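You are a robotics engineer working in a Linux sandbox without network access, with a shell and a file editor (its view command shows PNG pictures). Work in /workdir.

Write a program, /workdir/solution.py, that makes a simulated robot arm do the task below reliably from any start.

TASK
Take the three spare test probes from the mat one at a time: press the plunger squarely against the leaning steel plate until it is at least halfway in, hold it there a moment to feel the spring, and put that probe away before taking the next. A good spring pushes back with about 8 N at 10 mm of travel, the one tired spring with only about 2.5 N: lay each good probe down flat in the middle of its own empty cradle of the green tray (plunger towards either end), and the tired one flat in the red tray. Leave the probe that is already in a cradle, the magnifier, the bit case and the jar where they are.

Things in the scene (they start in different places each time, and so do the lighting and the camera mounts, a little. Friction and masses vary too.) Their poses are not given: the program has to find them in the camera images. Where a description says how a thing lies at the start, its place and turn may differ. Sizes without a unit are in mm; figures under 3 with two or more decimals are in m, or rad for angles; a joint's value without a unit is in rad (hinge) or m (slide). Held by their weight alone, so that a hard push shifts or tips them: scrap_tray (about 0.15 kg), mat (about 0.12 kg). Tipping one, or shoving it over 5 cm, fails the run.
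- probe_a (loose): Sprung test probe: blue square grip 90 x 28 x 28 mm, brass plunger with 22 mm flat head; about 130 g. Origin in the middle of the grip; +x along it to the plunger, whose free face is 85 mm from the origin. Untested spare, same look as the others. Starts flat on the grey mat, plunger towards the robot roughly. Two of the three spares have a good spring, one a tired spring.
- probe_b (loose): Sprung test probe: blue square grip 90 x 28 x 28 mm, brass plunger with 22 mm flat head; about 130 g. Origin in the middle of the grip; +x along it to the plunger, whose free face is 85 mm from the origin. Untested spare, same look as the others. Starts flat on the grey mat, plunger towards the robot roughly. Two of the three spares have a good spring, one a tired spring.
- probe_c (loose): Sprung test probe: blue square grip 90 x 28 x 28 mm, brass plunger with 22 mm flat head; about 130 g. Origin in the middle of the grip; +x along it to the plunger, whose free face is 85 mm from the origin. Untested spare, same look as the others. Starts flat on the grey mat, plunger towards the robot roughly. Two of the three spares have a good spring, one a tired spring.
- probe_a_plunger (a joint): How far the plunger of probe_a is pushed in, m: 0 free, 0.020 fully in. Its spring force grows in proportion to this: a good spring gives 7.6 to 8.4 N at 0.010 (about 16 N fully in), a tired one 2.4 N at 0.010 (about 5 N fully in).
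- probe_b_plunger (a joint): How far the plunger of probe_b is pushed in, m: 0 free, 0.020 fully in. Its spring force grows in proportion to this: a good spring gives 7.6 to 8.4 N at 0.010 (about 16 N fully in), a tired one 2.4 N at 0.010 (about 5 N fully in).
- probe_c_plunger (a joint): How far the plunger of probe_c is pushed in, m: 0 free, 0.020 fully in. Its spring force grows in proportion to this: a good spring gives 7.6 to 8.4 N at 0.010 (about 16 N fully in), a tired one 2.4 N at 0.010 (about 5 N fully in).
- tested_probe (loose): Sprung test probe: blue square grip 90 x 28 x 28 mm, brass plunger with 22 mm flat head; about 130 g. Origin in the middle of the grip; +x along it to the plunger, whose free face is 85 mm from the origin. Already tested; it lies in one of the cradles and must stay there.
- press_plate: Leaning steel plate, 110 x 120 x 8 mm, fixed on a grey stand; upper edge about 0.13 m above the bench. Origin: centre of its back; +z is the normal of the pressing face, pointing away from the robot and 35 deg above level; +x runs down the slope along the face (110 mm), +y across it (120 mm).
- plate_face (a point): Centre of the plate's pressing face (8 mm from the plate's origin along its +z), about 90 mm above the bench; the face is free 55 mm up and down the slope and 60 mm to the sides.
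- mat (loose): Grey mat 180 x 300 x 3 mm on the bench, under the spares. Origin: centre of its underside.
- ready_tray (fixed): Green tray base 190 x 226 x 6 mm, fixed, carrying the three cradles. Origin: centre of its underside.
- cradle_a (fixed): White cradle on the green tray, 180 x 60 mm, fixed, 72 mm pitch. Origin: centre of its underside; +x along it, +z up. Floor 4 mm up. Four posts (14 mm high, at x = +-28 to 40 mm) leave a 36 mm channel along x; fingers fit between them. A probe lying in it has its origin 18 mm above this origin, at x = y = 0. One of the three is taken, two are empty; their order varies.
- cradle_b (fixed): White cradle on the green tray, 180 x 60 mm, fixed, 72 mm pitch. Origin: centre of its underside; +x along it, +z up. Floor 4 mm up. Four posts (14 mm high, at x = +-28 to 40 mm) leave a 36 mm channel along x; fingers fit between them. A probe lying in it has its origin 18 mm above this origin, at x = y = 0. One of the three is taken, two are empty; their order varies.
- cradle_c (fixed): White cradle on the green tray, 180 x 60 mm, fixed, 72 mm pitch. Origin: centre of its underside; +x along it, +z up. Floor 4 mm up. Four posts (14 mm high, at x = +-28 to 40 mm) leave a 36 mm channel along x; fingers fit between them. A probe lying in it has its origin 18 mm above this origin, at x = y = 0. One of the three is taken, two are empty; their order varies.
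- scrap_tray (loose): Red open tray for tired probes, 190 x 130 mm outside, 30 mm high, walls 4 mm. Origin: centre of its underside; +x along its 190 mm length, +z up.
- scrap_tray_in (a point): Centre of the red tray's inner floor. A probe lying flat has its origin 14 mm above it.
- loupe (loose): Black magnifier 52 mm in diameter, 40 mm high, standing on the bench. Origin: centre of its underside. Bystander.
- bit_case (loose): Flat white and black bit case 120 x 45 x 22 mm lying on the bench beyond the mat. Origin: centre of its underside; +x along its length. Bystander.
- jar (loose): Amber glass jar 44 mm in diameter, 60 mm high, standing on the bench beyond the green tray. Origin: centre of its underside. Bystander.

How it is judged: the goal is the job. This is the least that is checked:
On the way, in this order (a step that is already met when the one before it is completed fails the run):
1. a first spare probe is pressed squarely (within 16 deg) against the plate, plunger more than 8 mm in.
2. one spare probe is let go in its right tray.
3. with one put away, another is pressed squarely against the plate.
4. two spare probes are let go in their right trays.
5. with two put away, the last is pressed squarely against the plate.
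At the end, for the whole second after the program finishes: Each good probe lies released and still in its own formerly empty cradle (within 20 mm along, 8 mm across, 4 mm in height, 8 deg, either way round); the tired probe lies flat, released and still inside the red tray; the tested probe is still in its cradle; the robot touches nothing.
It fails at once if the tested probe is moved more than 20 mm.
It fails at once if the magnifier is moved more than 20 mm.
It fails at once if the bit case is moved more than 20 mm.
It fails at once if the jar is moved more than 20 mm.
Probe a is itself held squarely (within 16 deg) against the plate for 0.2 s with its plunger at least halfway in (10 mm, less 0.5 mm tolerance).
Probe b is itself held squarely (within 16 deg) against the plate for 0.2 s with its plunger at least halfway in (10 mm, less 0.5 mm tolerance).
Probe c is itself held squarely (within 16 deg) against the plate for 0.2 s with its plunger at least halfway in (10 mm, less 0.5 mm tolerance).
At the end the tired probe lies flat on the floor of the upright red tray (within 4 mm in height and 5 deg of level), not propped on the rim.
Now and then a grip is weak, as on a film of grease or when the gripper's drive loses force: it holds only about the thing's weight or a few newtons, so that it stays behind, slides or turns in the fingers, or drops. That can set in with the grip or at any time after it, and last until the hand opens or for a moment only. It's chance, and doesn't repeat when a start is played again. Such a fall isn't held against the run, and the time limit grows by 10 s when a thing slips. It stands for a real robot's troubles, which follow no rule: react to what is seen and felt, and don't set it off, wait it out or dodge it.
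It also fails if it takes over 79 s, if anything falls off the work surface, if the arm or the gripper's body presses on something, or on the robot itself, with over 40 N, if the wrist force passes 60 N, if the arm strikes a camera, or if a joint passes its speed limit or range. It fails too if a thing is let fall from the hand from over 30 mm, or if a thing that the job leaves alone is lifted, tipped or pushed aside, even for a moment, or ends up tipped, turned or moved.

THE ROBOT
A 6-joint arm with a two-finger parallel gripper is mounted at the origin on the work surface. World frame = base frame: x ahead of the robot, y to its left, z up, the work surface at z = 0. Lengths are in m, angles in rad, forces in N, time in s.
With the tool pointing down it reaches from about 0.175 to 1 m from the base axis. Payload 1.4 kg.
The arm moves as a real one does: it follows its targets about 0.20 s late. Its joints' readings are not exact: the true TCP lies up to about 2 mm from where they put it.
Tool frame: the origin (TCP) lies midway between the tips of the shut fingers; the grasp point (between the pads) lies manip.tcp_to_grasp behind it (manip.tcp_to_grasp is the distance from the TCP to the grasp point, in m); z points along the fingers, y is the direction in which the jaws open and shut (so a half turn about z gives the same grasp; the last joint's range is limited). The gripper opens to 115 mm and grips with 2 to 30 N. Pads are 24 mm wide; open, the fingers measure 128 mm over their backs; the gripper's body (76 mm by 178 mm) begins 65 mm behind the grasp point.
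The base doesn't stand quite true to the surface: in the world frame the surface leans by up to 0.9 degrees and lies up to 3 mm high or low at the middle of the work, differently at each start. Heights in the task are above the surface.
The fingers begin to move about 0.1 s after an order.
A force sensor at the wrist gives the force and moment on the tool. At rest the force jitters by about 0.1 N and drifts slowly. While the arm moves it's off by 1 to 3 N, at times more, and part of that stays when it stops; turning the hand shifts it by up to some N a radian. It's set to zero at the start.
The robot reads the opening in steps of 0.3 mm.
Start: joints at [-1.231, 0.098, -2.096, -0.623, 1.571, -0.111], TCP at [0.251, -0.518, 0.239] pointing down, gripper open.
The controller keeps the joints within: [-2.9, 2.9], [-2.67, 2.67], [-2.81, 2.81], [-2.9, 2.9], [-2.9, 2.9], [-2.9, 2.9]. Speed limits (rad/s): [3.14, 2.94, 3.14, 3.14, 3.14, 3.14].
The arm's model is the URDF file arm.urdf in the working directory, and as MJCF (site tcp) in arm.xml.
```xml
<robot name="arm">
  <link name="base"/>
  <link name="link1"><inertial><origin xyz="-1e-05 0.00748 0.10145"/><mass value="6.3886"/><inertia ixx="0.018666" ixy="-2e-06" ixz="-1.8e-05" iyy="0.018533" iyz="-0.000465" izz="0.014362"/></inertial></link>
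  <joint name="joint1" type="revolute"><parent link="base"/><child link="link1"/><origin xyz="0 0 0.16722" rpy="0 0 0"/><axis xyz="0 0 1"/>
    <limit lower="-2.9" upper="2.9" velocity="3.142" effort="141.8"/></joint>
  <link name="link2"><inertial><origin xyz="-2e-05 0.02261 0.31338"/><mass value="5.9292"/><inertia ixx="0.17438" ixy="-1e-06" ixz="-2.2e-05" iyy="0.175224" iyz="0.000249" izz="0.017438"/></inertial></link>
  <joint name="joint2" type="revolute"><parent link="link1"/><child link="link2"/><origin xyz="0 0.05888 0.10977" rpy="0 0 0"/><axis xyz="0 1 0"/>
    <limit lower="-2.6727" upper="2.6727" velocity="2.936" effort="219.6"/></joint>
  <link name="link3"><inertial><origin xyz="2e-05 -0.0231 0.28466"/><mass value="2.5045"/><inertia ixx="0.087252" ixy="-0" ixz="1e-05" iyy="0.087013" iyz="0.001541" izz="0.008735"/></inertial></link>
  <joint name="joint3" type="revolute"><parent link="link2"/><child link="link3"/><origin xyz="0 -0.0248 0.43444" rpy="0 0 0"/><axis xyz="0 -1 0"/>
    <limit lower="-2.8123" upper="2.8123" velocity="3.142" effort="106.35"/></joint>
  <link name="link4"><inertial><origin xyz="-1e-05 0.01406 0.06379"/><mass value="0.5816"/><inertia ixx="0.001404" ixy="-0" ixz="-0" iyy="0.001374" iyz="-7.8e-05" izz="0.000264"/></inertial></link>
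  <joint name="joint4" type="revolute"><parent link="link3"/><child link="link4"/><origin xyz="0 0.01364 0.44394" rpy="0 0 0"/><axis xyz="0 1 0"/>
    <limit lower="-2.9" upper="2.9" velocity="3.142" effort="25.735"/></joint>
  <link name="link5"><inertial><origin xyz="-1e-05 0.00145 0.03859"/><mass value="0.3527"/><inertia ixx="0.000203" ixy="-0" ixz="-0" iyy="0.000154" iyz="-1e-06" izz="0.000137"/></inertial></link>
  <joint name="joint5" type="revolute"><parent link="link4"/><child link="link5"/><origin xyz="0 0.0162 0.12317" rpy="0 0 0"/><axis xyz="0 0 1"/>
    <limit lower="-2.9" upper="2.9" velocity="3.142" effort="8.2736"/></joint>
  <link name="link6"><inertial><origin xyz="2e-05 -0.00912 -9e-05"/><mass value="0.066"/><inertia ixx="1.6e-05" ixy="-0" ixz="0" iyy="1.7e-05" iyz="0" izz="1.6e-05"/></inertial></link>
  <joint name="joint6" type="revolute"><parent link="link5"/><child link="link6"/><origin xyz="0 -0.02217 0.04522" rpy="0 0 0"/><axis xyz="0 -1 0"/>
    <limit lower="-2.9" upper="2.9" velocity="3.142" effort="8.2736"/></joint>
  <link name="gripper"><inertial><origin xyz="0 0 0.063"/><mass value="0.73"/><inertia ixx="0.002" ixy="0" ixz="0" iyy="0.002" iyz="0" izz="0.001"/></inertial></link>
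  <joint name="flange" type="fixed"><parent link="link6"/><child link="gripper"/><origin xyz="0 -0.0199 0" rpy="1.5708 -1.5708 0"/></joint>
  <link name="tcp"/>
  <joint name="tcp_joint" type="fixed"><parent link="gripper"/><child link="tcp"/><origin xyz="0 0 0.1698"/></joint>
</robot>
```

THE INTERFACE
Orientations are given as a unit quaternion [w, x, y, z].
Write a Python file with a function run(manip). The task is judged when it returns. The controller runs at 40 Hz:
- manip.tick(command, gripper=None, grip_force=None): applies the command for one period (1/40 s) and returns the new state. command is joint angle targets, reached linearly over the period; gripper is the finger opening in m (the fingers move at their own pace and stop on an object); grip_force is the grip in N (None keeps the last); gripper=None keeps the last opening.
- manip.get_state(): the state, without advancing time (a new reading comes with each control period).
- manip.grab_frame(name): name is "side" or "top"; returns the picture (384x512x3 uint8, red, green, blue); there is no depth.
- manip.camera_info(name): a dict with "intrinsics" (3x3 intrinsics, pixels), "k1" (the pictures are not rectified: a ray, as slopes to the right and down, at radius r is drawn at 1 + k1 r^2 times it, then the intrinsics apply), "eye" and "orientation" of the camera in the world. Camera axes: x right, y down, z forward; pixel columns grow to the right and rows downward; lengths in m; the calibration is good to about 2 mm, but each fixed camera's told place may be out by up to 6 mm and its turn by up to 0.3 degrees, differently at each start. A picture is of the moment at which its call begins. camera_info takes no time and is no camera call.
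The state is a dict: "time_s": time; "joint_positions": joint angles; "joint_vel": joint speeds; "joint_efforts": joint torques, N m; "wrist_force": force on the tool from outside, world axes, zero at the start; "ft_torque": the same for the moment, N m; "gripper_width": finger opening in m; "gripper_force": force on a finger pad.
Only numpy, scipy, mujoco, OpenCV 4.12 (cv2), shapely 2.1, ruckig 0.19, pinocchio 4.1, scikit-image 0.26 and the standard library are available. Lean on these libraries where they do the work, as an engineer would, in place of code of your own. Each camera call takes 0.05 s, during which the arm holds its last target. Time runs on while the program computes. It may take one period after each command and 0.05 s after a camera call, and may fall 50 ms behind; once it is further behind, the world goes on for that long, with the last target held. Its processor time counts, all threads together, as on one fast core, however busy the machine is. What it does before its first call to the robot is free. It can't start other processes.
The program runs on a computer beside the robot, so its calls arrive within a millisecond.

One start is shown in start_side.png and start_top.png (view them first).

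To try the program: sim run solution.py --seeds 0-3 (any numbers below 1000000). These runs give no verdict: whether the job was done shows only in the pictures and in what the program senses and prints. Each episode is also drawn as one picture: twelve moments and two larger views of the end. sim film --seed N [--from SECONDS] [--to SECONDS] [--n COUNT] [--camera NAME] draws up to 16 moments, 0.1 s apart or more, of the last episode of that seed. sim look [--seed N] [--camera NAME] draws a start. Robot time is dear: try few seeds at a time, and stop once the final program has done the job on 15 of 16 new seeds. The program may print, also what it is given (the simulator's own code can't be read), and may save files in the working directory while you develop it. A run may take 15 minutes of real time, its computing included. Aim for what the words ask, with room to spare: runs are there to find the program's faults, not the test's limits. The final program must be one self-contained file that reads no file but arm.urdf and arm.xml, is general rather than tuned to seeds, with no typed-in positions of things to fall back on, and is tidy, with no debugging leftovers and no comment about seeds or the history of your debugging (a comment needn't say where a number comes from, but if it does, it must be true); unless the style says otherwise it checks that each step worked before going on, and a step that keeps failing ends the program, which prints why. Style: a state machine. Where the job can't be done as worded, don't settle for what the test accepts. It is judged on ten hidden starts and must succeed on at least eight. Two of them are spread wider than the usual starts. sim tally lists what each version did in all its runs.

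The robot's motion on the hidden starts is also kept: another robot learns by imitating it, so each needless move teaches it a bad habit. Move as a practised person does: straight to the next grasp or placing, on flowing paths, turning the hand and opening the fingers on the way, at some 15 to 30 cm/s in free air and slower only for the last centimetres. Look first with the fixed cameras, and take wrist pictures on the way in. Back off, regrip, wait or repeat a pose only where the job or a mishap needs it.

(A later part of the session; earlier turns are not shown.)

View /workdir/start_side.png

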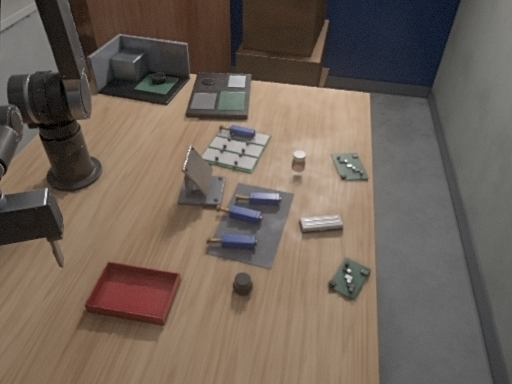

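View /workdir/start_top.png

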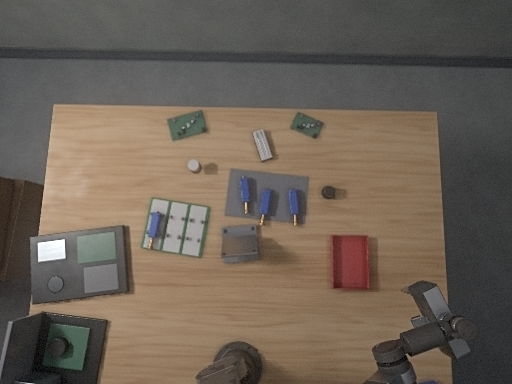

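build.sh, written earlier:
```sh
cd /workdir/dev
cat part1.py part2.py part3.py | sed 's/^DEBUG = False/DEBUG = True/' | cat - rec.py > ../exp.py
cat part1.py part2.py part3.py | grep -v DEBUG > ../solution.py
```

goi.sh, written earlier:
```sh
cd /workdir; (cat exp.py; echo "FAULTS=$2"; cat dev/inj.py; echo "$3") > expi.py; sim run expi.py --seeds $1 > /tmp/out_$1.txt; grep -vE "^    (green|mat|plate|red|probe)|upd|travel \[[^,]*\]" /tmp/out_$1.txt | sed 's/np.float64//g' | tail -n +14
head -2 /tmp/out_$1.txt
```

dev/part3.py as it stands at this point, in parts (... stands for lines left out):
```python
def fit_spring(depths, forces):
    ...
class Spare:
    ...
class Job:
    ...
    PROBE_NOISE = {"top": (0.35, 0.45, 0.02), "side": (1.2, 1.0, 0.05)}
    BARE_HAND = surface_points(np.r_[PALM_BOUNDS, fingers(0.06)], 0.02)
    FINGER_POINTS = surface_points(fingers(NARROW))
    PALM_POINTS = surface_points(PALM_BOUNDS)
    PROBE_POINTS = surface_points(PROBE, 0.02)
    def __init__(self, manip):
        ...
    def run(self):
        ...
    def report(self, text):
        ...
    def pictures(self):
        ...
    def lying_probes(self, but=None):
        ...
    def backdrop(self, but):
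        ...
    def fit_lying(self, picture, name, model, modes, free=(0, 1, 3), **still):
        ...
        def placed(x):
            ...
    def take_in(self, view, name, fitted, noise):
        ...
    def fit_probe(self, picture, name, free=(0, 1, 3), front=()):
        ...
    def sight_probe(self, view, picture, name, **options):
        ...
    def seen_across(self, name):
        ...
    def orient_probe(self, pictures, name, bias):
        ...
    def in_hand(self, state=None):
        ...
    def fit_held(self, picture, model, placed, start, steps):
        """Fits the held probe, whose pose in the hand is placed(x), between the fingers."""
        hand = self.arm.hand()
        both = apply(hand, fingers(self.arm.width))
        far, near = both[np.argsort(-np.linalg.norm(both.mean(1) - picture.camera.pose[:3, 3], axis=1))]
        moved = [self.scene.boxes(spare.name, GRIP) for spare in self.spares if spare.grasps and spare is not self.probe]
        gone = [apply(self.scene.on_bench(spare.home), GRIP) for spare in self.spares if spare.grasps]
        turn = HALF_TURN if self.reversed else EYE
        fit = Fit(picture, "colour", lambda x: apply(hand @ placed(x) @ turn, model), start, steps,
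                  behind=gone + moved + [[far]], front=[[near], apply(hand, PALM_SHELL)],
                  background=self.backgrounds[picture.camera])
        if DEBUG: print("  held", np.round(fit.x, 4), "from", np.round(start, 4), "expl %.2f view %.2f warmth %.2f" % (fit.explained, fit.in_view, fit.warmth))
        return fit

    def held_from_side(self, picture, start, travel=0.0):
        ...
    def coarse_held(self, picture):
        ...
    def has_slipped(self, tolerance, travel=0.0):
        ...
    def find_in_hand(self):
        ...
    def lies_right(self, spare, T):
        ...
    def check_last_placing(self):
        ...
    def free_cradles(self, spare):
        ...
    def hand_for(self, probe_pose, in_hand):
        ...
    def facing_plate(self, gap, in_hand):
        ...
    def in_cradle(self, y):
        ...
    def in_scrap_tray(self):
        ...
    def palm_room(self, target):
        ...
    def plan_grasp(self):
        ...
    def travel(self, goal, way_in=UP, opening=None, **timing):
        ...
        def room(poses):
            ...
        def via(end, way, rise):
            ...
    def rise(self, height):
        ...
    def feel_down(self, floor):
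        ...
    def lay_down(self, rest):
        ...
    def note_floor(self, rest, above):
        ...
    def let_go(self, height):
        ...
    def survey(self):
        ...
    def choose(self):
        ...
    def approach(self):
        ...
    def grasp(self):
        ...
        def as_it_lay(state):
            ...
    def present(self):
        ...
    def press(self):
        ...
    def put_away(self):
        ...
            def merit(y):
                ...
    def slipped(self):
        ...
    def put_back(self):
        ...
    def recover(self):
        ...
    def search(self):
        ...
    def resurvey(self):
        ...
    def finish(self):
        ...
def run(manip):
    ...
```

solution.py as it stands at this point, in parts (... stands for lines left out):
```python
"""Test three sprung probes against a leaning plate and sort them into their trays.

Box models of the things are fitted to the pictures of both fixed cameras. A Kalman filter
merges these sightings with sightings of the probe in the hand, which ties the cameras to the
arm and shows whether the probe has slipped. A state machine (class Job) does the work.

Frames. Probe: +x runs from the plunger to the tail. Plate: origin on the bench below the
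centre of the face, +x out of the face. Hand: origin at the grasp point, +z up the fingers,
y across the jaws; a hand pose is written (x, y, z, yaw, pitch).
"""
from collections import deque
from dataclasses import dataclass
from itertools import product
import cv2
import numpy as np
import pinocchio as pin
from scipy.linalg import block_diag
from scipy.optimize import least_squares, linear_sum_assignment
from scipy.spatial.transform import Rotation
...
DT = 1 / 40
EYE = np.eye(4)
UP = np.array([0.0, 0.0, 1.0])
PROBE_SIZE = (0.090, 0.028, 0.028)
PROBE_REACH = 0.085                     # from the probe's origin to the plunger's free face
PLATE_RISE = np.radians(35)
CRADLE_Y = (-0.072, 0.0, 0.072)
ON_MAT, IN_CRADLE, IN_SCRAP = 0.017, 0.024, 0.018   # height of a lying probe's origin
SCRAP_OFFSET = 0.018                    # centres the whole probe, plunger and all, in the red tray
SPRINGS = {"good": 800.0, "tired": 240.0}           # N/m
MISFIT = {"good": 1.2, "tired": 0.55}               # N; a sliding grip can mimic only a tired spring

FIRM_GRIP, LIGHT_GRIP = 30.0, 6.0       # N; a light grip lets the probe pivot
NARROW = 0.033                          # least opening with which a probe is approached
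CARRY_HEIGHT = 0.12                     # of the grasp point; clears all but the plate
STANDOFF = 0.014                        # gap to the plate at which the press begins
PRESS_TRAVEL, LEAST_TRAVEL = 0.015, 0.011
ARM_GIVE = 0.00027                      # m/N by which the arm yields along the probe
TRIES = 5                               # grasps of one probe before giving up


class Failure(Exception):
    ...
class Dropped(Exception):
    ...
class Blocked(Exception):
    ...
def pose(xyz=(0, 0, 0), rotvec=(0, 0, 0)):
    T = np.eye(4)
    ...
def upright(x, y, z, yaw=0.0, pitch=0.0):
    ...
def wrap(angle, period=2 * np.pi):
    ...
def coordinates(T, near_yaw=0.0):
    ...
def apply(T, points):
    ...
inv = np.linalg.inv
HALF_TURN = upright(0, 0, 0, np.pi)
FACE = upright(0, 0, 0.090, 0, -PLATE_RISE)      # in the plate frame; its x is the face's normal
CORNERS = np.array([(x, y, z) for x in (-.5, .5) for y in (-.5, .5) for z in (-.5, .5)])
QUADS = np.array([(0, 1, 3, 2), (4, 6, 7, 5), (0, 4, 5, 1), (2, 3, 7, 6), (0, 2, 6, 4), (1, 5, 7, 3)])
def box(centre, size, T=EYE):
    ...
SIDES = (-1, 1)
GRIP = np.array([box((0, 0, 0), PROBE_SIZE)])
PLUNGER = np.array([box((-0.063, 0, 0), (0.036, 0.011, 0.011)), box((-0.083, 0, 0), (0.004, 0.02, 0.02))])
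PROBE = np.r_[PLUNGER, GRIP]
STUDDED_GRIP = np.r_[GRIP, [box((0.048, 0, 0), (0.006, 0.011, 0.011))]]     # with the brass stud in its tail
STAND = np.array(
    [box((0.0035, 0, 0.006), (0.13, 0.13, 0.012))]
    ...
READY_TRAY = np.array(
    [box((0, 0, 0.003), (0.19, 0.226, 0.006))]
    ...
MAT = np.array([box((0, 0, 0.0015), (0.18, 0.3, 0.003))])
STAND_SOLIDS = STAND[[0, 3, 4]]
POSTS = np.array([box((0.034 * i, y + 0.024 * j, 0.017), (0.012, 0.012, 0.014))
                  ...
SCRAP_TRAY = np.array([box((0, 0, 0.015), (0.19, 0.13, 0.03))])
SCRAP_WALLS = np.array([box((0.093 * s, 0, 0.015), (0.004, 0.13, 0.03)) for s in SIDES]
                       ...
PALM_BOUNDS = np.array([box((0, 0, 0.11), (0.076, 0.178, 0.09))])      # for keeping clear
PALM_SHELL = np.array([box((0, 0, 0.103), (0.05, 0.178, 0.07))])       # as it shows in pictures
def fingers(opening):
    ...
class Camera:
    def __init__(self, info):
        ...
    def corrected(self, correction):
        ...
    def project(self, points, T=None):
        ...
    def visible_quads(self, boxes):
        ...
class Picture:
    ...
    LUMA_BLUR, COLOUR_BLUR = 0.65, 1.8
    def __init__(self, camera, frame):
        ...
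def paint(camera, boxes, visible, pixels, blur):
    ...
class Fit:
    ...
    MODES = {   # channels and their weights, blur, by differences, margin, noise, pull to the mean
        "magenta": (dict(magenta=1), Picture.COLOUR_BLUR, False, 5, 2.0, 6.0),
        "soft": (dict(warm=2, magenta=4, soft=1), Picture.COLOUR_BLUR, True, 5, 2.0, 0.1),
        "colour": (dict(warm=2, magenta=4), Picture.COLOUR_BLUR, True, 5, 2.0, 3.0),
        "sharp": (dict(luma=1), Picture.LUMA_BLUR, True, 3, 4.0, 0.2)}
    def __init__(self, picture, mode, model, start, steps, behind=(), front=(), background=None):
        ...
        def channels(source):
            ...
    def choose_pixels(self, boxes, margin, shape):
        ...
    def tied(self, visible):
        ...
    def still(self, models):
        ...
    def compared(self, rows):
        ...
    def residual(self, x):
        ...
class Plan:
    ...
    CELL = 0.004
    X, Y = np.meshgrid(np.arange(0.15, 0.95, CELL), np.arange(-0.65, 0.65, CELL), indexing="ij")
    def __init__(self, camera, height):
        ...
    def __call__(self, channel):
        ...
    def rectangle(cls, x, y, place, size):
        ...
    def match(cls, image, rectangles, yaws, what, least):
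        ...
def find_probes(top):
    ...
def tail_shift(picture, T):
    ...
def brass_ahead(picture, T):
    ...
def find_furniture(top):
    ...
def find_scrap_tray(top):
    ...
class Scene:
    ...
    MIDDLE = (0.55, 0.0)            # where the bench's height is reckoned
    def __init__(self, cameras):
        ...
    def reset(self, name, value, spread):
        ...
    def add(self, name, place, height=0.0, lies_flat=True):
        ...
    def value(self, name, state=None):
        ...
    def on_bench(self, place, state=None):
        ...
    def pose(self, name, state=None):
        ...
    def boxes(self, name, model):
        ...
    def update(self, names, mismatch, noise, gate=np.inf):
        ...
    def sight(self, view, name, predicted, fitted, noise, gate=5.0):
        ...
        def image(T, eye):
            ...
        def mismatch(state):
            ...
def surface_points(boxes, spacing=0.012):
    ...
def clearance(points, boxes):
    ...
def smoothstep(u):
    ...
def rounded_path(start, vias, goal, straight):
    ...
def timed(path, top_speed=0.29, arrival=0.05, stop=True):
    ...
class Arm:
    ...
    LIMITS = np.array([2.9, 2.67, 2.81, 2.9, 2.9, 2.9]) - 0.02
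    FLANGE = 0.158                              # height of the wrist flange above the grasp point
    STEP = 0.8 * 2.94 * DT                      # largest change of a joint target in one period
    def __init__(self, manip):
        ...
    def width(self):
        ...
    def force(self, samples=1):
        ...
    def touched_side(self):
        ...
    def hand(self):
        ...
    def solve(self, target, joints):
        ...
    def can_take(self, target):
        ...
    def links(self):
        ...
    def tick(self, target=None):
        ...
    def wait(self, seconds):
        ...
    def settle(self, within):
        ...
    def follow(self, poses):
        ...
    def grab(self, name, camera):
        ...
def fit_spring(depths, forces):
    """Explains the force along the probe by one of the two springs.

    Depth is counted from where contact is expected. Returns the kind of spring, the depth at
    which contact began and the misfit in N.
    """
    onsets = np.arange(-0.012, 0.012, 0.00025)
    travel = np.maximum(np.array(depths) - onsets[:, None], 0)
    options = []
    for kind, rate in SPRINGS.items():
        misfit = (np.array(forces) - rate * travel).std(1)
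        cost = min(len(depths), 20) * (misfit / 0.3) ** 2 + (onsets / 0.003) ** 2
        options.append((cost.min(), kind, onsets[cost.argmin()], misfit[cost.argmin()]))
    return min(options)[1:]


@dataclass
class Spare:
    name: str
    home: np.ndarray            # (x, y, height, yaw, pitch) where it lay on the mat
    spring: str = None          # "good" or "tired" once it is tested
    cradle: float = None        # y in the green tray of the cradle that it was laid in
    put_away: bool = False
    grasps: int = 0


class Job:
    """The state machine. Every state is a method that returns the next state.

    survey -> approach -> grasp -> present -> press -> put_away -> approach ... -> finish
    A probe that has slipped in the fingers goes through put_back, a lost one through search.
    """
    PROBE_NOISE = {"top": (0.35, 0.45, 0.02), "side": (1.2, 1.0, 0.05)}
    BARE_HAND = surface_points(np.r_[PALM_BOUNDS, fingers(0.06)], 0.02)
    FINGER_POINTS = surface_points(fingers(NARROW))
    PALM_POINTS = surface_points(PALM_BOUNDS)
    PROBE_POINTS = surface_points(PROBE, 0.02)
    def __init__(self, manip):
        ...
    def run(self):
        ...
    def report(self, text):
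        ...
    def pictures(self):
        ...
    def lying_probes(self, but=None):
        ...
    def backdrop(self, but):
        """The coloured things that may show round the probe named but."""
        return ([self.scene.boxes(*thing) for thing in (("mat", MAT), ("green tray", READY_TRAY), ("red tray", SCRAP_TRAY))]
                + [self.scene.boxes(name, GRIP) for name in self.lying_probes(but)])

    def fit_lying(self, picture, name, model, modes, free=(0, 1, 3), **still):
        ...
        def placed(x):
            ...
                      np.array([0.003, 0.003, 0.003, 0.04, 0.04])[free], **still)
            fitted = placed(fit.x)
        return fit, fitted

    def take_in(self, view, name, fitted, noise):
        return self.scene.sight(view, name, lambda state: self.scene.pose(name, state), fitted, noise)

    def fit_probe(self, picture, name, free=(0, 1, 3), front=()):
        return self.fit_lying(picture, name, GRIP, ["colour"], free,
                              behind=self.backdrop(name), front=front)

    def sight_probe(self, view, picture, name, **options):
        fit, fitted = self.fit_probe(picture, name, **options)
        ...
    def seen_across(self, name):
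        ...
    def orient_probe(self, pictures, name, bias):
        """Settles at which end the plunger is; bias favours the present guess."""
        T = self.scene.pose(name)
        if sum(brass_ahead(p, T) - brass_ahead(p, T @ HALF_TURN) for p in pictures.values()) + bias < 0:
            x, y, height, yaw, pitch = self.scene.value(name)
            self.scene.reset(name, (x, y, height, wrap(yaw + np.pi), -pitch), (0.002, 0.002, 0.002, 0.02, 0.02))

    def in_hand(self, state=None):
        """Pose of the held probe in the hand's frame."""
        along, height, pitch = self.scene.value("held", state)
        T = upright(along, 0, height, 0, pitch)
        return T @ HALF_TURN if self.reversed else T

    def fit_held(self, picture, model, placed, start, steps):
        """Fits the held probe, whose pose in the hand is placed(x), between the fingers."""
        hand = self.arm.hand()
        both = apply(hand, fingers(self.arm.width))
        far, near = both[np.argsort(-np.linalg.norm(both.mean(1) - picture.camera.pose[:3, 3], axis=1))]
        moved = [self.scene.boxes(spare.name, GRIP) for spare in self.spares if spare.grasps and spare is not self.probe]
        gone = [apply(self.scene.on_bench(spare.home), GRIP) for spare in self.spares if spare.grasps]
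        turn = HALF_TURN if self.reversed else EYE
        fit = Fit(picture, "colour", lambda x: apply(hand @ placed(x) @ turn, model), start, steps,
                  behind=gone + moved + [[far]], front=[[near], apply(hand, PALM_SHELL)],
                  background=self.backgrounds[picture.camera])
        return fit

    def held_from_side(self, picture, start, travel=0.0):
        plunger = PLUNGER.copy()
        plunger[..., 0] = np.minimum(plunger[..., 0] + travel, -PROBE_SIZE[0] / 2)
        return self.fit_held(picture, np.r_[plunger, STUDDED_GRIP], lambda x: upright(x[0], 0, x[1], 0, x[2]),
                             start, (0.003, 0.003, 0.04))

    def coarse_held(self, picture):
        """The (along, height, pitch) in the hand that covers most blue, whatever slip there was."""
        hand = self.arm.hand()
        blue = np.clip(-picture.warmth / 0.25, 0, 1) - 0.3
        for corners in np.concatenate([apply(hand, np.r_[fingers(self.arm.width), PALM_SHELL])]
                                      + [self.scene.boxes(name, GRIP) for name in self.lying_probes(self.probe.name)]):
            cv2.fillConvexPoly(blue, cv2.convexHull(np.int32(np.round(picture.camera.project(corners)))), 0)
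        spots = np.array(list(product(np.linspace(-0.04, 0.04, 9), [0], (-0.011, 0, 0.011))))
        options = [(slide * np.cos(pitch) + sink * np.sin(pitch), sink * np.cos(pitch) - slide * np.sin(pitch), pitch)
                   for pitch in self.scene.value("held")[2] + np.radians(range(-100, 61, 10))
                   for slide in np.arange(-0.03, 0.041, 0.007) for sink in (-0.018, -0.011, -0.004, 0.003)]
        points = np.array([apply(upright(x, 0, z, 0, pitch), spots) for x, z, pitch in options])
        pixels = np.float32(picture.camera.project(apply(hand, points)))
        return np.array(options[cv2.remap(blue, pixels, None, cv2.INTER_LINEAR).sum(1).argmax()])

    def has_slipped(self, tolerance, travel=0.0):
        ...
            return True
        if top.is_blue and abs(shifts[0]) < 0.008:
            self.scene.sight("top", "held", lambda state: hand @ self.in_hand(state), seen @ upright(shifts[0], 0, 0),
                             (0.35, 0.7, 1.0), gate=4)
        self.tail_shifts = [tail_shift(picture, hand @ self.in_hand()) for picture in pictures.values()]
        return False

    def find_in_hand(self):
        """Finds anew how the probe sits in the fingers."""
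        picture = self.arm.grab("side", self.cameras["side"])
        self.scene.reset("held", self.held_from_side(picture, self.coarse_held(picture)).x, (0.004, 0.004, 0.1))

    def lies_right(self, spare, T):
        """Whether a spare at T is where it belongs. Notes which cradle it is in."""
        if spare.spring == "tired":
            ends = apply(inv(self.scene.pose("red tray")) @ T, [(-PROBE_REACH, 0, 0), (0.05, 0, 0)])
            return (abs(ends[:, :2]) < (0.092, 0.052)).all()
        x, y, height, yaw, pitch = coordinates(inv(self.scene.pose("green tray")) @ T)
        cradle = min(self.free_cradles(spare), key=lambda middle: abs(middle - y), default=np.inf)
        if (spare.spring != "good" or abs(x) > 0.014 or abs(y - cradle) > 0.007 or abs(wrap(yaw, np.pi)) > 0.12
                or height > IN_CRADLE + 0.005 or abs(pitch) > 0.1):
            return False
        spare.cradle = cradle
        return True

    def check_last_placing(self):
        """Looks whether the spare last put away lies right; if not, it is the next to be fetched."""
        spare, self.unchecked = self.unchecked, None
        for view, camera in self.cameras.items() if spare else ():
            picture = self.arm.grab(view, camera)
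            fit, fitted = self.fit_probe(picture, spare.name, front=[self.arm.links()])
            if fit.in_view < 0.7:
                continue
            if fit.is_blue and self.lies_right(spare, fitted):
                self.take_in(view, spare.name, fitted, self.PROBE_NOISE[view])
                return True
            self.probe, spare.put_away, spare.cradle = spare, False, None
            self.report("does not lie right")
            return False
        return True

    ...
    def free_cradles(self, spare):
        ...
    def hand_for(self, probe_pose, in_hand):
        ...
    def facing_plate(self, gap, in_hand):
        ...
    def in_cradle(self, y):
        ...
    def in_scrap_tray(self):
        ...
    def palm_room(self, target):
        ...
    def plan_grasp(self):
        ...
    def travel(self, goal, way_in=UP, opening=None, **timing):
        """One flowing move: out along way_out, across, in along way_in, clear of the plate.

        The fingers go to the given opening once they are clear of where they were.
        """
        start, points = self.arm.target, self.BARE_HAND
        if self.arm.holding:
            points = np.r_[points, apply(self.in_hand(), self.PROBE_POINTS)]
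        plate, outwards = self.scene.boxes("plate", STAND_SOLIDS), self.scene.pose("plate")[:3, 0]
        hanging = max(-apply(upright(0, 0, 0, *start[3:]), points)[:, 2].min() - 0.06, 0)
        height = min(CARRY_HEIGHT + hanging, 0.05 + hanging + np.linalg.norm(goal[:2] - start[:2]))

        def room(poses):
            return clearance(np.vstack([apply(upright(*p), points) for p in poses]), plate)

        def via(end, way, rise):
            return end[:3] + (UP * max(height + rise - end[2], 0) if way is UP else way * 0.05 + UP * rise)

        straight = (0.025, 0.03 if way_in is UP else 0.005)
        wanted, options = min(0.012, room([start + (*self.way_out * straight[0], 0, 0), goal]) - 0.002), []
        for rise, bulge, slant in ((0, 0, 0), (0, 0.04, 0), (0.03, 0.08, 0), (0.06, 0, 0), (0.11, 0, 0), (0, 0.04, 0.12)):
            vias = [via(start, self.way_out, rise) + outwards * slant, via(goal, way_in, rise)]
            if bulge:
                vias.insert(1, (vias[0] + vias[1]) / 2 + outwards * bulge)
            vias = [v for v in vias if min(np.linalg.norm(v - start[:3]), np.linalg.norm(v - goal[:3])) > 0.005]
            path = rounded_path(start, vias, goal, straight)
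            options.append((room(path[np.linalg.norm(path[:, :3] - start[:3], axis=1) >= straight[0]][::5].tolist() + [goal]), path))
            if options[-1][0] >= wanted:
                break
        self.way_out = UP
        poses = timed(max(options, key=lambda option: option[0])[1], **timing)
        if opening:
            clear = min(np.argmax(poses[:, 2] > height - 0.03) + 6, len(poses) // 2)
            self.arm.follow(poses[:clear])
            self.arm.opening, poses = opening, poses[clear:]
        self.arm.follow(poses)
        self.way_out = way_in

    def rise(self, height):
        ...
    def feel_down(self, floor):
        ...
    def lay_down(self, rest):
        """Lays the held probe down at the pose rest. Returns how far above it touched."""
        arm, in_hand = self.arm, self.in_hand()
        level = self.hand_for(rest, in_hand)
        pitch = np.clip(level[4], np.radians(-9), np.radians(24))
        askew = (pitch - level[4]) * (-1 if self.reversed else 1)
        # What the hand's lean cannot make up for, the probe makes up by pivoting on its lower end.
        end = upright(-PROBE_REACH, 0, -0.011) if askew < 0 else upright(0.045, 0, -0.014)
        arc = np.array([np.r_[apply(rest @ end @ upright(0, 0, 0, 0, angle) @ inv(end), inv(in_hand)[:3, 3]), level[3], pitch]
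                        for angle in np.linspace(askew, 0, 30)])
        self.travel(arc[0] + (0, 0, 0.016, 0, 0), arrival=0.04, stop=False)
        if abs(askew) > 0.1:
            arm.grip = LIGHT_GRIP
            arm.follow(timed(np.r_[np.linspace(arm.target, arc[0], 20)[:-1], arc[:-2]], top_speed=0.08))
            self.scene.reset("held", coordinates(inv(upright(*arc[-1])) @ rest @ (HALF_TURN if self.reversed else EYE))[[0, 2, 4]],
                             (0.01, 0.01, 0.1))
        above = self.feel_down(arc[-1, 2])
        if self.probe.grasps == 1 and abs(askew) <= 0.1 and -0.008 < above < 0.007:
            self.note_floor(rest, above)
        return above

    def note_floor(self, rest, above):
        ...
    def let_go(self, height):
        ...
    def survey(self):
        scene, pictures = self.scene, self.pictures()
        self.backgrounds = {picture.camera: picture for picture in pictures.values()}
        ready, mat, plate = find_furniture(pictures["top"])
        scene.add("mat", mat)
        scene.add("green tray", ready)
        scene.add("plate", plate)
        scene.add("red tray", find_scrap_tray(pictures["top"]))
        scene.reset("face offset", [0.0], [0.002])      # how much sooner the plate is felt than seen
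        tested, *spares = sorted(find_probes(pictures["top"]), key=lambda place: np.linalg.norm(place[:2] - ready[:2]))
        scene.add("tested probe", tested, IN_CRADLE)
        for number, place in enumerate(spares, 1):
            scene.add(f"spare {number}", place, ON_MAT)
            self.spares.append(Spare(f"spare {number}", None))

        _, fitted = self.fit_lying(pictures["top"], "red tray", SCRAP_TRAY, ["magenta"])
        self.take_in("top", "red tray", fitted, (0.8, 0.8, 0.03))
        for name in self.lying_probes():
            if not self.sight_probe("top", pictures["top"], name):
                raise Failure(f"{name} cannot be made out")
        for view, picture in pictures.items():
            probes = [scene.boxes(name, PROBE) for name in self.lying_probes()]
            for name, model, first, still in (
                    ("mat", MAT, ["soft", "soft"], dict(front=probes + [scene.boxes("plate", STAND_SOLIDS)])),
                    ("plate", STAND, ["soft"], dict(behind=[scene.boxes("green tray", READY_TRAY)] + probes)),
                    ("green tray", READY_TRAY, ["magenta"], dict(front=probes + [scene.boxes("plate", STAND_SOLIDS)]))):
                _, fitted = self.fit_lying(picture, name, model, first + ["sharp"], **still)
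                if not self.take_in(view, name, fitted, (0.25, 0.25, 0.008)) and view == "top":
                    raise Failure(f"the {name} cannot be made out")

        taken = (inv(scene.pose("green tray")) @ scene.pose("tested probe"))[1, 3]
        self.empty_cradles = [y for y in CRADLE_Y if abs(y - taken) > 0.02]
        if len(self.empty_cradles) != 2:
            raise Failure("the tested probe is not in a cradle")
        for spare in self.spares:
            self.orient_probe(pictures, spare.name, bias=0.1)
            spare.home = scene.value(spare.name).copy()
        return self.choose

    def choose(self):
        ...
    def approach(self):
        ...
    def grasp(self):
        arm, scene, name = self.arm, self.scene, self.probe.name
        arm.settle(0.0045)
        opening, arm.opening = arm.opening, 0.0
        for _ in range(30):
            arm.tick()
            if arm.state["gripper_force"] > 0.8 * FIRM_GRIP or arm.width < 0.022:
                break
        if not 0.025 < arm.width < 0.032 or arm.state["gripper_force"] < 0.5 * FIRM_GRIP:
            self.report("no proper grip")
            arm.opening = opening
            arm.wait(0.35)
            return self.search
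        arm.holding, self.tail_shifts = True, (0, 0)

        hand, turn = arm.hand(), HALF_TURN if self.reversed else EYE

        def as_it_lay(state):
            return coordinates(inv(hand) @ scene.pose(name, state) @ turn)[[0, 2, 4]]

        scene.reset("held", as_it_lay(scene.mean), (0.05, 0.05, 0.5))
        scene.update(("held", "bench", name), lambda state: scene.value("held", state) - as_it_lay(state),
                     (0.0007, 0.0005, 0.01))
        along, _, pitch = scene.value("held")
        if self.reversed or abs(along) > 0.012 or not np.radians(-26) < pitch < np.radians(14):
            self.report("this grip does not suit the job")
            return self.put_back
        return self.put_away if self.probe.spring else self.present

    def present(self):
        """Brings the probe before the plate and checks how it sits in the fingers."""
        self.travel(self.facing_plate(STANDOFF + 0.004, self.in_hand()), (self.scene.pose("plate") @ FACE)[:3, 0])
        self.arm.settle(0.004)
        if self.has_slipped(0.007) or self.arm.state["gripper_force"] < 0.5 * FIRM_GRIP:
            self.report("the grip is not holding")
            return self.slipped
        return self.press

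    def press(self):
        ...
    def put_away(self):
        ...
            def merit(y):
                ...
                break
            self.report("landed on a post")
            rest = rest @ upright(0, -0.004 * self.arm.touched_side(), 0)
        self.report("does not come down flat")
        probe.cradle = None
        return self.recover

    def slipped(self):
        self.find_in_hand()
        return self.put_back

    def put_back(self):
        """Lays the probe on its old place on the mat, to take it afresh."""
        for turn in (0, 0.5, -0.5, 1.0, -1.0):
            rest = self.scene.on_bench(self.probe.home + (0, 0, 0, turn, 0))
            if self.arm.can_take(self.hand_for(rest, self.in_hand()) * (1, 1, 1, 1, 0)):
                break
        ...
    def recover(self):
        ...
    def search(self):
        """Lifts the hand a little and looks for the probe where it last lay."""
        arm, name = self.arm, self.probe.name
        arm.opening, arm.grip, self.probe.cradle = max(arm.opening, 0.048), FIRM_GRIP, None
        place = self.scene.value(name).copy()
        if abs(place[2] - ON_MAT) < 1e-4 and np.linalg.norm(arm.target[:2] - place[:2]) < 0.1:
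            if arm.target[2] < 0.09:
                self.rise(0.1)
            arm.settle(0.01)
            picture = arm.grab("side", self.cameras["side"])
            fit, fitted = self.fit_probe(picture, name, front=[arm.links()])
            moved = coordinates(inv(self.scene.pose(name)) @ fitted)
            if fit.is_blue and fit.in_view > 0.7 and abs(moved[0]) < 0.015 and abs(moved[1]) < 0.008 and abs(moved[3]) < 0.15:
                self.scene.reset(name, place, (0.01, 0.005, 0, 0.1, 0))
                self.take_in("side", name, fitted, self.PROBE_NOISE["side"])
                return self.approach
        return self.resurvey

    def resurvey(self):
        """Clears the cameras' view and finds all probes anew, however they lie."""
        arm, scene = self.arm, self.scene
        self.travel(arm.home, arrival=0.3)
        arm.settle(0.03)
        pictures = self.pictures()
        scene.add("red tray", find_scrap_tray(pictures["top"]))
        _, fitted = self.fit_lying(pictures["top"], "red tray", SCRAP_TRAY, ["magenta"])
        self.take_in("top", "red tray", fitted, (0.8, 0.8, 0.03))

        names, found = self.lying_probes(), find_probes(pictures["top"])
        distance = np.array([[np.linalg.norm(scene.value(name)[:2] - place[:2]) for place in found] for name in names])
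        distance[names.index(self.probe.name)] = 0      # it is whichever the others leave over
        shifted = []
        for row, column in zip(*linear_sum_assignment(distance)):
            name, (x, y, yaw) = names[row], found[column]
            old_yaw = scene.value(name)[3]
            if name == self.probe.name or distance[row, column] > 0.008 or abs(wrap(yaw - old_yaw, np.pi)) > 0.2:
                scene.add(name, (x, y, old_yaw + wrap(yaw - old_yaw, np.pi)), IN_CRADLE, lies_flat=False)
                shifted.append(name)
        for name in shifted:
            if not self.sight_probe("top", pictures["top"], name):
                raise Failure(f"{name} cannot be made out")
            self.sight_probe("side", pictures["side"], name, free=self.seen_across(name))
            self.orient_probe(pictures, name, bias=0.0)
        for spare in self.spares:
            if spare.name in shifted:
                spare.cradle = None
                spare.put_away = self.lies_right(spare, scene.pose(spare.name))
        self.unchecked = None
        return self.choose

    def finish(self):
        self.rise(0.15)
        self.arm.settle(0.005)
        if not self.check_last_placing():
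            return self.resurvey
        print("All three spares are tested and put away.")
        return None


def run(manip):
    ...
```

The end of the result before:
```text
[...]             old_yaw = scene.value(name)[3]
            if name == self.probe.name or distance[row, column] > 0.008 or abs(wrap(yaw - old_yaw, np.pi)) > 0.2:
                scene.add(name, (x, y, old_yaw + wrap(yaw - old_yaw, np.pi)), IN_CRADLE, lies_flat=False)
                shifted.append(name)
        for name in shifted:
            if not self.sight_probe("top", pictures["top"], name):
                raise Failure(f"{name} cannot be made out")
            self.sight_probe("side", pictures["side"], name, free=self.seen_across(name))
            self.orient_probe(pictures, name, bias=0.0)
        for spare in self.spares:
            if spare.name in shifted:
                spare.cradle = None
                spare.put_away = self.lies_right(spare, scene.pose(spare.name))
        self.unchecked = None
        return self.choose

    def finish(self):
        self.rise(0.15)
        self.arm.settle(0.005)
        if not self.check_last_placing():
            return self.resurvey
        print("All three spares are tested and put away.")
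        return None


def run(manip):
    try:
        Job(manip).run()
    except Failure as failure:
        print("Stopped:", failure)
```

```bash
cd /workdir/dev; python3 - <<'E'
s=open('part3.py').read()
def r(a,b):
    global s
    assert a in s,a; s=s.replace(a,b)
r('''        return ([self.scene.boxes(*thing) for thing in (("mat", MAT), ("green tray", READY_TRAY), ("red tray", SCRAP_TRAY))]
                + [self.scene.boxes(name, GRIP) for name in self.lying_probes(but)])
''','''        things = [("mat", MAT), ("green tray", READY_TRAY), ("red tray", SCRAP_TRAY)]
        return [self.scene.boxes(*thing) for thing in things + [(name, GRIP) for name in self.lying_probes(but)]]
''')
r('''["colour"], free,
                              behind=''','''["colour"], free, behind=''')
r('''        scene.add("red tray", find_scrap_tray(pictures["top"]))
        _, fitted = self.fit_lying(pictures["top"], "red tray", SCRAP_TRAY, ["magenta"])
        self.take_in("top", "red tray", fitted, (0.8, 0.8, 0.03))
''','''        self.sight_scrap_tray(pictures["top"])
''')
r('''        scene.add("red tray", find_scrap_tray(pictures["top"]))
''','''        self.sight_scrap_tray(pictures["top"])
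''')
r('''        _, fitted = self.fit_lying(pictures["top"], "red tray", SCRAP_TRAY, ["magenta"])
        self.take_in("top", "red tray", fitted, (0.8, 0.8, 0.03))
''','')
r('''    def fit_probe(''','''    def sight_scrap_tray(self, top):
        self.scene.add("red tray", find_scrap_tray(top))
        _, fitted = self.fit_lying(top, "red tray", SCRAP_TRAY, ["magenta"])
        self.take_in("top", "red tray", fitted, (0.8, 0.8, 0.03))

    def fit_probe(''')
r('''        moved = [self.scene.boxes(spare.name, GRIP) for spare in self.spares if spare.grasps and spare is not self.probe]
        gone = [apply(self.scene.on_bench(spare.home), GRIP) for spare in self.spares if spare.grasps]
        turn = HALF_TURN if self.reversed else EYE
''','''        handled = [spare for spare in self.spares if spare.grasps]      # these differ from the first picture
        gone = [apply(self.scene.on_bench(spare.home), GRIP) for spare in handled]
        moved = [self.scene.boxes(spare.name, GRIP) for spare in handled if spare is not self.probe]
''')
r('hand @ placed(x) @ turn, model)','hand @ placed(x) @ self.end_for_end, model)')
r('''        T = upright(along, 0, height, 0, pitch)
        return T @ HALF_TURN if self.reversed else T
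''','''        return upright(along, 0, height, 0, pitch) @ self.end_for_end
''')
r('''    def in_hand(self''','''    @property
    def end_for_end(self):
        return HALF_TURN if self.reversed else EYE

    def in_hand(self''')
r('''        hand, turn = arm.hand(), HALF_TURN if self.reversed else EYE
''','''        hand = arm.hand()
''')
r('scene.pose(name, state) @ turn)','scene.pose(name, state) @ self.end_for_end)')
r('''        arc = np.array([np.r_[apply(rest @ end @ upright(0, 0, 0, 0, angle) @ inv(end), inv(in_hand)[:3, 3]), level[3], pitch]
                        for angle in np.linspace(askew, 0, 30)])
''','''        stages = [rest @ end @ upright(0, 0, 0, 0, angle) @ inv(end) for angle in np.linspace(askew, 0, 30)]
        arc = np.array([(*(stage @ inv(in_hand))[:3, 3], level[3], pitch) for stage in stages])
''')
r('''            self.scene.reset("held", coordinates(inv(upright(*arc[-1])) @ rest @ (HALF_TURN if self.reversed else EYE))[[0, 2, 4]],
                             (0.01, 0.01, 0.1))
''','''            pivoted = coordinates(inv(upright(*arc[-1])) @ rest @ self.end_for_end)
            self.scene.reset("held", pivoted[[0, 2, 4]], (0.01, 0.01, 0.1))
''')
r('''            if fit.is_blue and fit.in_view > 0.7 and abs(moved[0]) < 0.015 and abs(moved[1]) < 0.008 and abs(moved[3]) < 0.15:''','''            if fit.is_blue and fit.in_view > 0.7 and (abs(moved[[0, 1, 3]]) < (0.015, 0.008, 0.15)).all():''')
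r('''        self.rise(0.15)
''','''        if self.arm.target[2] < CARRY_HEIGHT:
            self.rise(0.15)
''')
r('STANDOFF + 0.004','STANDOFF')
r('''options.append((room(path[np.linalg.norm(path[:, :3] - start[:3], axis=1) >= straight[0]][::5].tolist() + [goal]), path))''','''under_way = path[np.linalg.norm(path[:, :3] - start[:3], axis=1) >= straight[0]]
            options.append((room([*under_way[::5], goal]), path))''')
r('''        for corners in np.concatenate([apply(hand, np.r_[fingers(self.arm.width), PALM_SHELL])]
                                      + [self.scene.boxes(name, GRIP) for name in self.lying_probes(self.probe.name)]):
''','''        others = [self.scene.boxes(name, GRIP) for name in self.lying_probes(self.probe.name)]
        for corners in np.concatenate([apply(hand, np.r_[fingers(self.arm.width), PALM_SHELL]), *others]):
''')
r('''        for rise, bulge, slant in ((0, 0, 0), (0, 0.04, 0), (0.03, 0.08, 0), (0.06, 0, 0), (0.11, 0, 0), (0, 0.04, 0.12)):''','''        for rise, bulge, slant in self.DETOURS:''')
r('''    BARE_HAND =''','''    # Ways round the plate, shortest first: extra height, bulge halfway, slant of the way out.
    DETOURS = ((0, 0, 0), (0, 0.04, 0), (0.03, 0.08, 0), (0.06, 0, 0), (0.11, 0, 0), (0, 0.04, 0.12))
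    BARE_HAND =''')
r('''    A probe that has slipped in the fingers goes through put_back, a lost one through search.''','''    A probe that has moved in the fingers goes through slipped and put_back, a lost one through
    search and resurvey; after a knock comes recover.''')
r('''    def slipped(self):
        self.find_in_hand()
''','''    def slipped(self):
        """Finds out how the probe now sits in the fingers."""
        picture = self.arm.grab("side", self.cameras["side"])
        self.scene.reset("held", self.held_from_side(picture, self.coarse_held(picture)).x, (0.004, 0.004, 0.1))
''')
i=s.index('    def find_in_hand'); j=s.index('    def lies_right'); s=s[:i]+s[j:]
for name,doc in (('survey','Finds everything from the start pose.'),('choose','Goes on with an unfinished probe, else with the nearest.'),('approach','Moves the open hand round the probe, and from there checks on the one before.'),('grasp','Closes the fingers and checks the grip.'),('put_away','Lays the tested probe in the nearest empty cradle or in the red tray.'),('finish','Lifts the hand clear and checks on the last probe.')):
    r(f'    def {name}(self):\n',f'    def {name}(self):\n        """{doc}"""\n')
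r('''"""Looks whether the spare last put away lies right; if not, it is the next to be fetched."""''','''"""Looks whether the spare last put away lies right; if not, it is the next to be fetched.

        Where the arm hides it from both cameras, having felt it touch down must do.
        """''')
r('''        fit = Fit(picture, "colour", lambda x: apply(hand @ placed(x) @ self.end_for_end, model), start, steps,
                  behind=gone + moved + [[far]], front=[[near], apply(hand, PALM_SHELL)],
                  background=self.backgrounds[picture.camera])
''','''        return Fit(picture, "colour", lambda x: apply(hand @ placed(x) @ self.end_for_end, model), start, steps,
                   behind=gone + moved + [[far]], front=[[near], apply(hand, PALM_SHELL)],
                   background=self.backgrounds[picture.camera])
''')
i=s.index('        if DEBUG: print("  held"'); j=s.index('\n    def held_from_side'); s=s[:i]+s[j:]
open('part3.py','w').write(s)
s=open('part1.py').read()
r('STANDOFF = 0.014 ','STANDOFF = 0.018 ')
r('''arm and shows whether the probe has slipped. A state machine (class Job) does the work.''','''arm. The wrist force sets the depth of each press, tells the springs apart and finds the floor
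of the trays. A state machine (class Job) does the work.''')
open('part1.py','w').write(s)
E
sh build.sh; awk 'length>120' ../solution.py; sh goi.sh 6 "[('put_away',1,1.35,'drop'),('press',2,0.75,'blip'),('put_away',3,1.0,'drop')]"; sh goi.sh 9 "[('present',1,1.7,'drop'),('press',2,0.95,'drop'),('put_away',2,1.5,'drop')]"
```

```text
      fit green tray [0.5976 0.2805 0.     0.0675 0.    ] expl 0.53 view 0.88 warmth 0.05
      shifts [-0.5 -2.   0.5  2.  -0.9  0.4]
      press tired onset -0.5 travel 14.5 push 3.44 misfit 0.20
      shifts [-3.5 -2.5  3.   1.  -0.   1.9]
      8.6 s  spare 3: 3.4 N at 15 mm: tired
      INJECT put_away drop 9.9
     10.5 s  spare 3: lost from the fingers
      fit red tray [ 0.4006 -0.3443  0.      0.1174  0.    ] expl 0.92 view 1.00 warmth 0.77
      fit spare 3 [ 0.4549 -0.1526  0.024   0.4429  0.    ] expl 0.95 view 1.00 warmth -0.42
      fit spare 3 [ 0.4549 -0.1527  0.0135  0.4434  0.0053] expl 0.87 view 1.00 warmth -0.25
      touch above 0.7 mm
     18.4 s  spare 3: put away
      fit spare 3 [ 0.4197 -0.3445  0.018   0.1257  0.    ] expl 0.90 view 1.00 warmth -0.38
      PLACED top [18.9 -2.4 18.   7.7  0. ]
      shifts [-1.5 -3.   1.5  3.  -0.1  1.4]
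      INJECT press blip 23.6
      press tired onset -6.0 travel 21.5 push 4.72 misfit 0.61
     24.5 s  spare 2: 4.7 N at 22 mm, but the probe has not stayed put in the fingers
      touch above 1.7 mm
      fit spare 2 [ 0.6322 -0.1115  0.017  -0.0377  0.    ] expl 0.84 view 0.98 warmth -0.59
      shifts [-1.  -2.5  1.   2.5  0.4  1. ]
      press good onset -0.7 travel 14.3 push 11.34 misfit 0.20
      shifts [-3.  -2.   2.5  0.   0.7  1.7]
     32.7 s  spare 2: 11.3 N at 14 mm: good
      INJECT put_away drop 33.6
     34.2 s  spare 2: lost from the fingers
      fit red tray [ 0.4005 -0.3444  0.      0.1206  0.    ] expl 0.86 view 1.00 warmth 0.57
      fit spare 2 [0.5858 0.0953 0.024  0.0193 0.    ] expl 0.95 view 1.00 warmth -0.47
      fit spare 2 [0.5883 0.0953 0.0138 0.0189 0.0324] expl 0.93 view 1.00 warmth -0.38
      touch above 1.4 mm
     44.2 s  spare 2: put away
      fit spare 2 [0.6033 0.2122 0.024  0.0768 0.    ] expl 0.92 view 1.00 warmth -0.52
      PLACED top [  1.1 -71.2  24.    2.1  -0. ]
      shifts [ 0.5 -1.5  0.5  1.5 -0.3  2.4]
      press good onset -0.2 travel 14.2 push 11.42 misfit 0.13
      shifts [-0.5 -1.   0.5  1.  -0.   1.8]
     50.1 s  spare 1: 11.4 N at 14 mm: good
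      touch above 2.9 mm
     52.8 s  spare 1: put away
      fit spare 1 [0.5998 0.2895 0.024  0.052  0.    ] expl 0.74 view 0.26 warmth -0.61
      fit spare 1 [0.5995 0.2834 0.024  0.0888 0.    ] expl 0.79 view 1.00 warmth -0.58
      PLACED side [ 2.8  1.  24.  13.8 -0. ]
    All three spares are tested and put away.
    log /workdir/logs/0.7531.pkl
seed 6 drawn, picture: /workdir/pics/film_23_6.png
1 run
seed 6: ran (55.08 s, 1.88 s of it while the program computed)
  peaks (forces smoothed over 0.04 s; joint_speed as a share of its limit): {'wrist_N': 11.13, 'joint_speed': 0.53}
      fit green tray [0.5492 0.3113 0.     0.113  0.    ] expl 0.48 view 0.84 warmth 0.06
      INJECT present drop 6.1
      shifts [ 4.   0.5  4.   0.5 -0.1  1.3]
      6.6 s  spare 3: lost from the fingers
      fit red tray [ 0.4425 -0.277   0.     -0.0479  0.    ] expl 0.95 view 1.00 warmth 0.85
      fit spare 3 [0.624  0.0745 0.024  0.0482 0.    ] expl 0.83 view 1.00 warmth -0.63
      fit spare 3 [0.6269 0.0745 0.0196 0.0453 0.0182] expl 0.68 view 1.00 warmth -0.45
      shifts [3.5 4.  3.5 4.  0.3 0.2]
      INJECT press drop 16.1
     16.7 s  spare 3: lost from the fingers
      fit red tray [ 0.4424 -0.2775  0.     -0.0484  0.    ] expl 0.95 view 1.00 warmth 0.85
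      fit spare 3 [0.5994 0.0671 0.024  0.0861 0.    ] expl 0.90 view 1.00 warmth -0.64
      fit spare 3 [0.5987 0.0671 0.0221 0.0869 0.0244] expl 0.79 view 1.00 warmth -0.44
      shifts [2.5 1.  2.5 1.  0.5 2.4]
      press good onset -2.0 travel 13.3 push 10.57 misfit 0.22
      shifts [ 0.  -1.5  1.   1.  -0.1  3.1]
     26.7 s  spare 3: 10.6 N at 13 mm: good
      touch above 1.2 mm
     29.4 s  spare 3: put away
      fit spare 3 [0.5582 0.236  0.024  0.0821 0.    ] expl 0.83 view 0.73 warmth -0.58
      PLACED top [  0.3 -74.6  24.  -32.5  -0. ]
      shifts [ 3.  -1.5  3.   1.5 -1.5  0.3]
      press good onset 0.3 travel 14.1 push 11.41 misfit 0.18
      shifts [ 0.  -0.5  2.   1.5 -1.4  3.2]
     34.7 s  spare 1: 11.4 N at 14 mm: good
      INJECT put_away drop 36.1
     36.7 s  spare 1: lost from the fingers
      fit red tray [ 0.4421 -0.2773  0.     -0.0481  0.    ] expl 0.95 view 1.00 warmth 0.85
      fit spare 1 [0.528  0.4094 0.024  1.3035 0.    ] expl 0.83 view 1.00 warmth -0.45
      fit spare 1 [ 0.5268  0.4095  0.0217  1.3026 -0.0032] expl 0.76 view 1.00 warmth -0.19
     45.9 s  spare 1: this grip does not suit the job
      touch above 0.6 mm
      fit red tray [ 0.4422 -0.2773  0.     -0.0481  0.    ] expl 0.95 view 1.00 warmth 0.85
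      fit spare 1 [0.6168 0.1264 0.024  0.2145 0.    ] expl 0.88 view 1.00 warmth -0.61
      fit spare 1 [0.6174 0.1264 0.0163 0.2139 0.0147] expl 0.90 view 1.00 warmth -0.35
      touch above -1.3 mm
     60.3 s  spare 1: put away
      fit spare 1 [0.5427 0.3818 0.024  0.1283 0.    ] expl 0.91 view 1.00 warmth -0.54
      PLACED top [ 1.  70.3 24.  12.6  0. ]
      shifts [ 0.5  0.   0.5  0.  -1.1  0.9]
      press tired onset 1.3 travel 14.4 push 3.30 misfit 0.26
      shifts [-1.  -1.5  1.5  1.5 -0.9  3.4]
     66.1 s  spare 2: 3.3 N at 14 mm: tired
      travel [(0.005), (0.01)]
      touch above 2.2 mm
     69.3 s  spare 2: put away
      fit spare 2 [ 0.4586 -0.2831  0.018  -0.0268  0.    ] expl 0.33 view 0.08 warmth -0.07
      fit spare 2 [ 0.4619 -0.2785  0.018  -0.0517  0.    ] expl 0.86 view 1.00 warmth -0.33
      PLACED side [19.8 -0.6 18.  -4.  -0. ]
    All three spares are tested and put away.
    log /workdir/logs/0.7657.pkl
seed 9 drawn, picture: /workdir/pics/film_24_9.png
1 run
seed 9: ran (71.7 s, 1.25 s of it while the program computed)
  peaks (forces smoothed over 0.04 s; joint_speed as a share of its limit): {'wrist_N': 13.61, 'joint_speed': 0.46}
```

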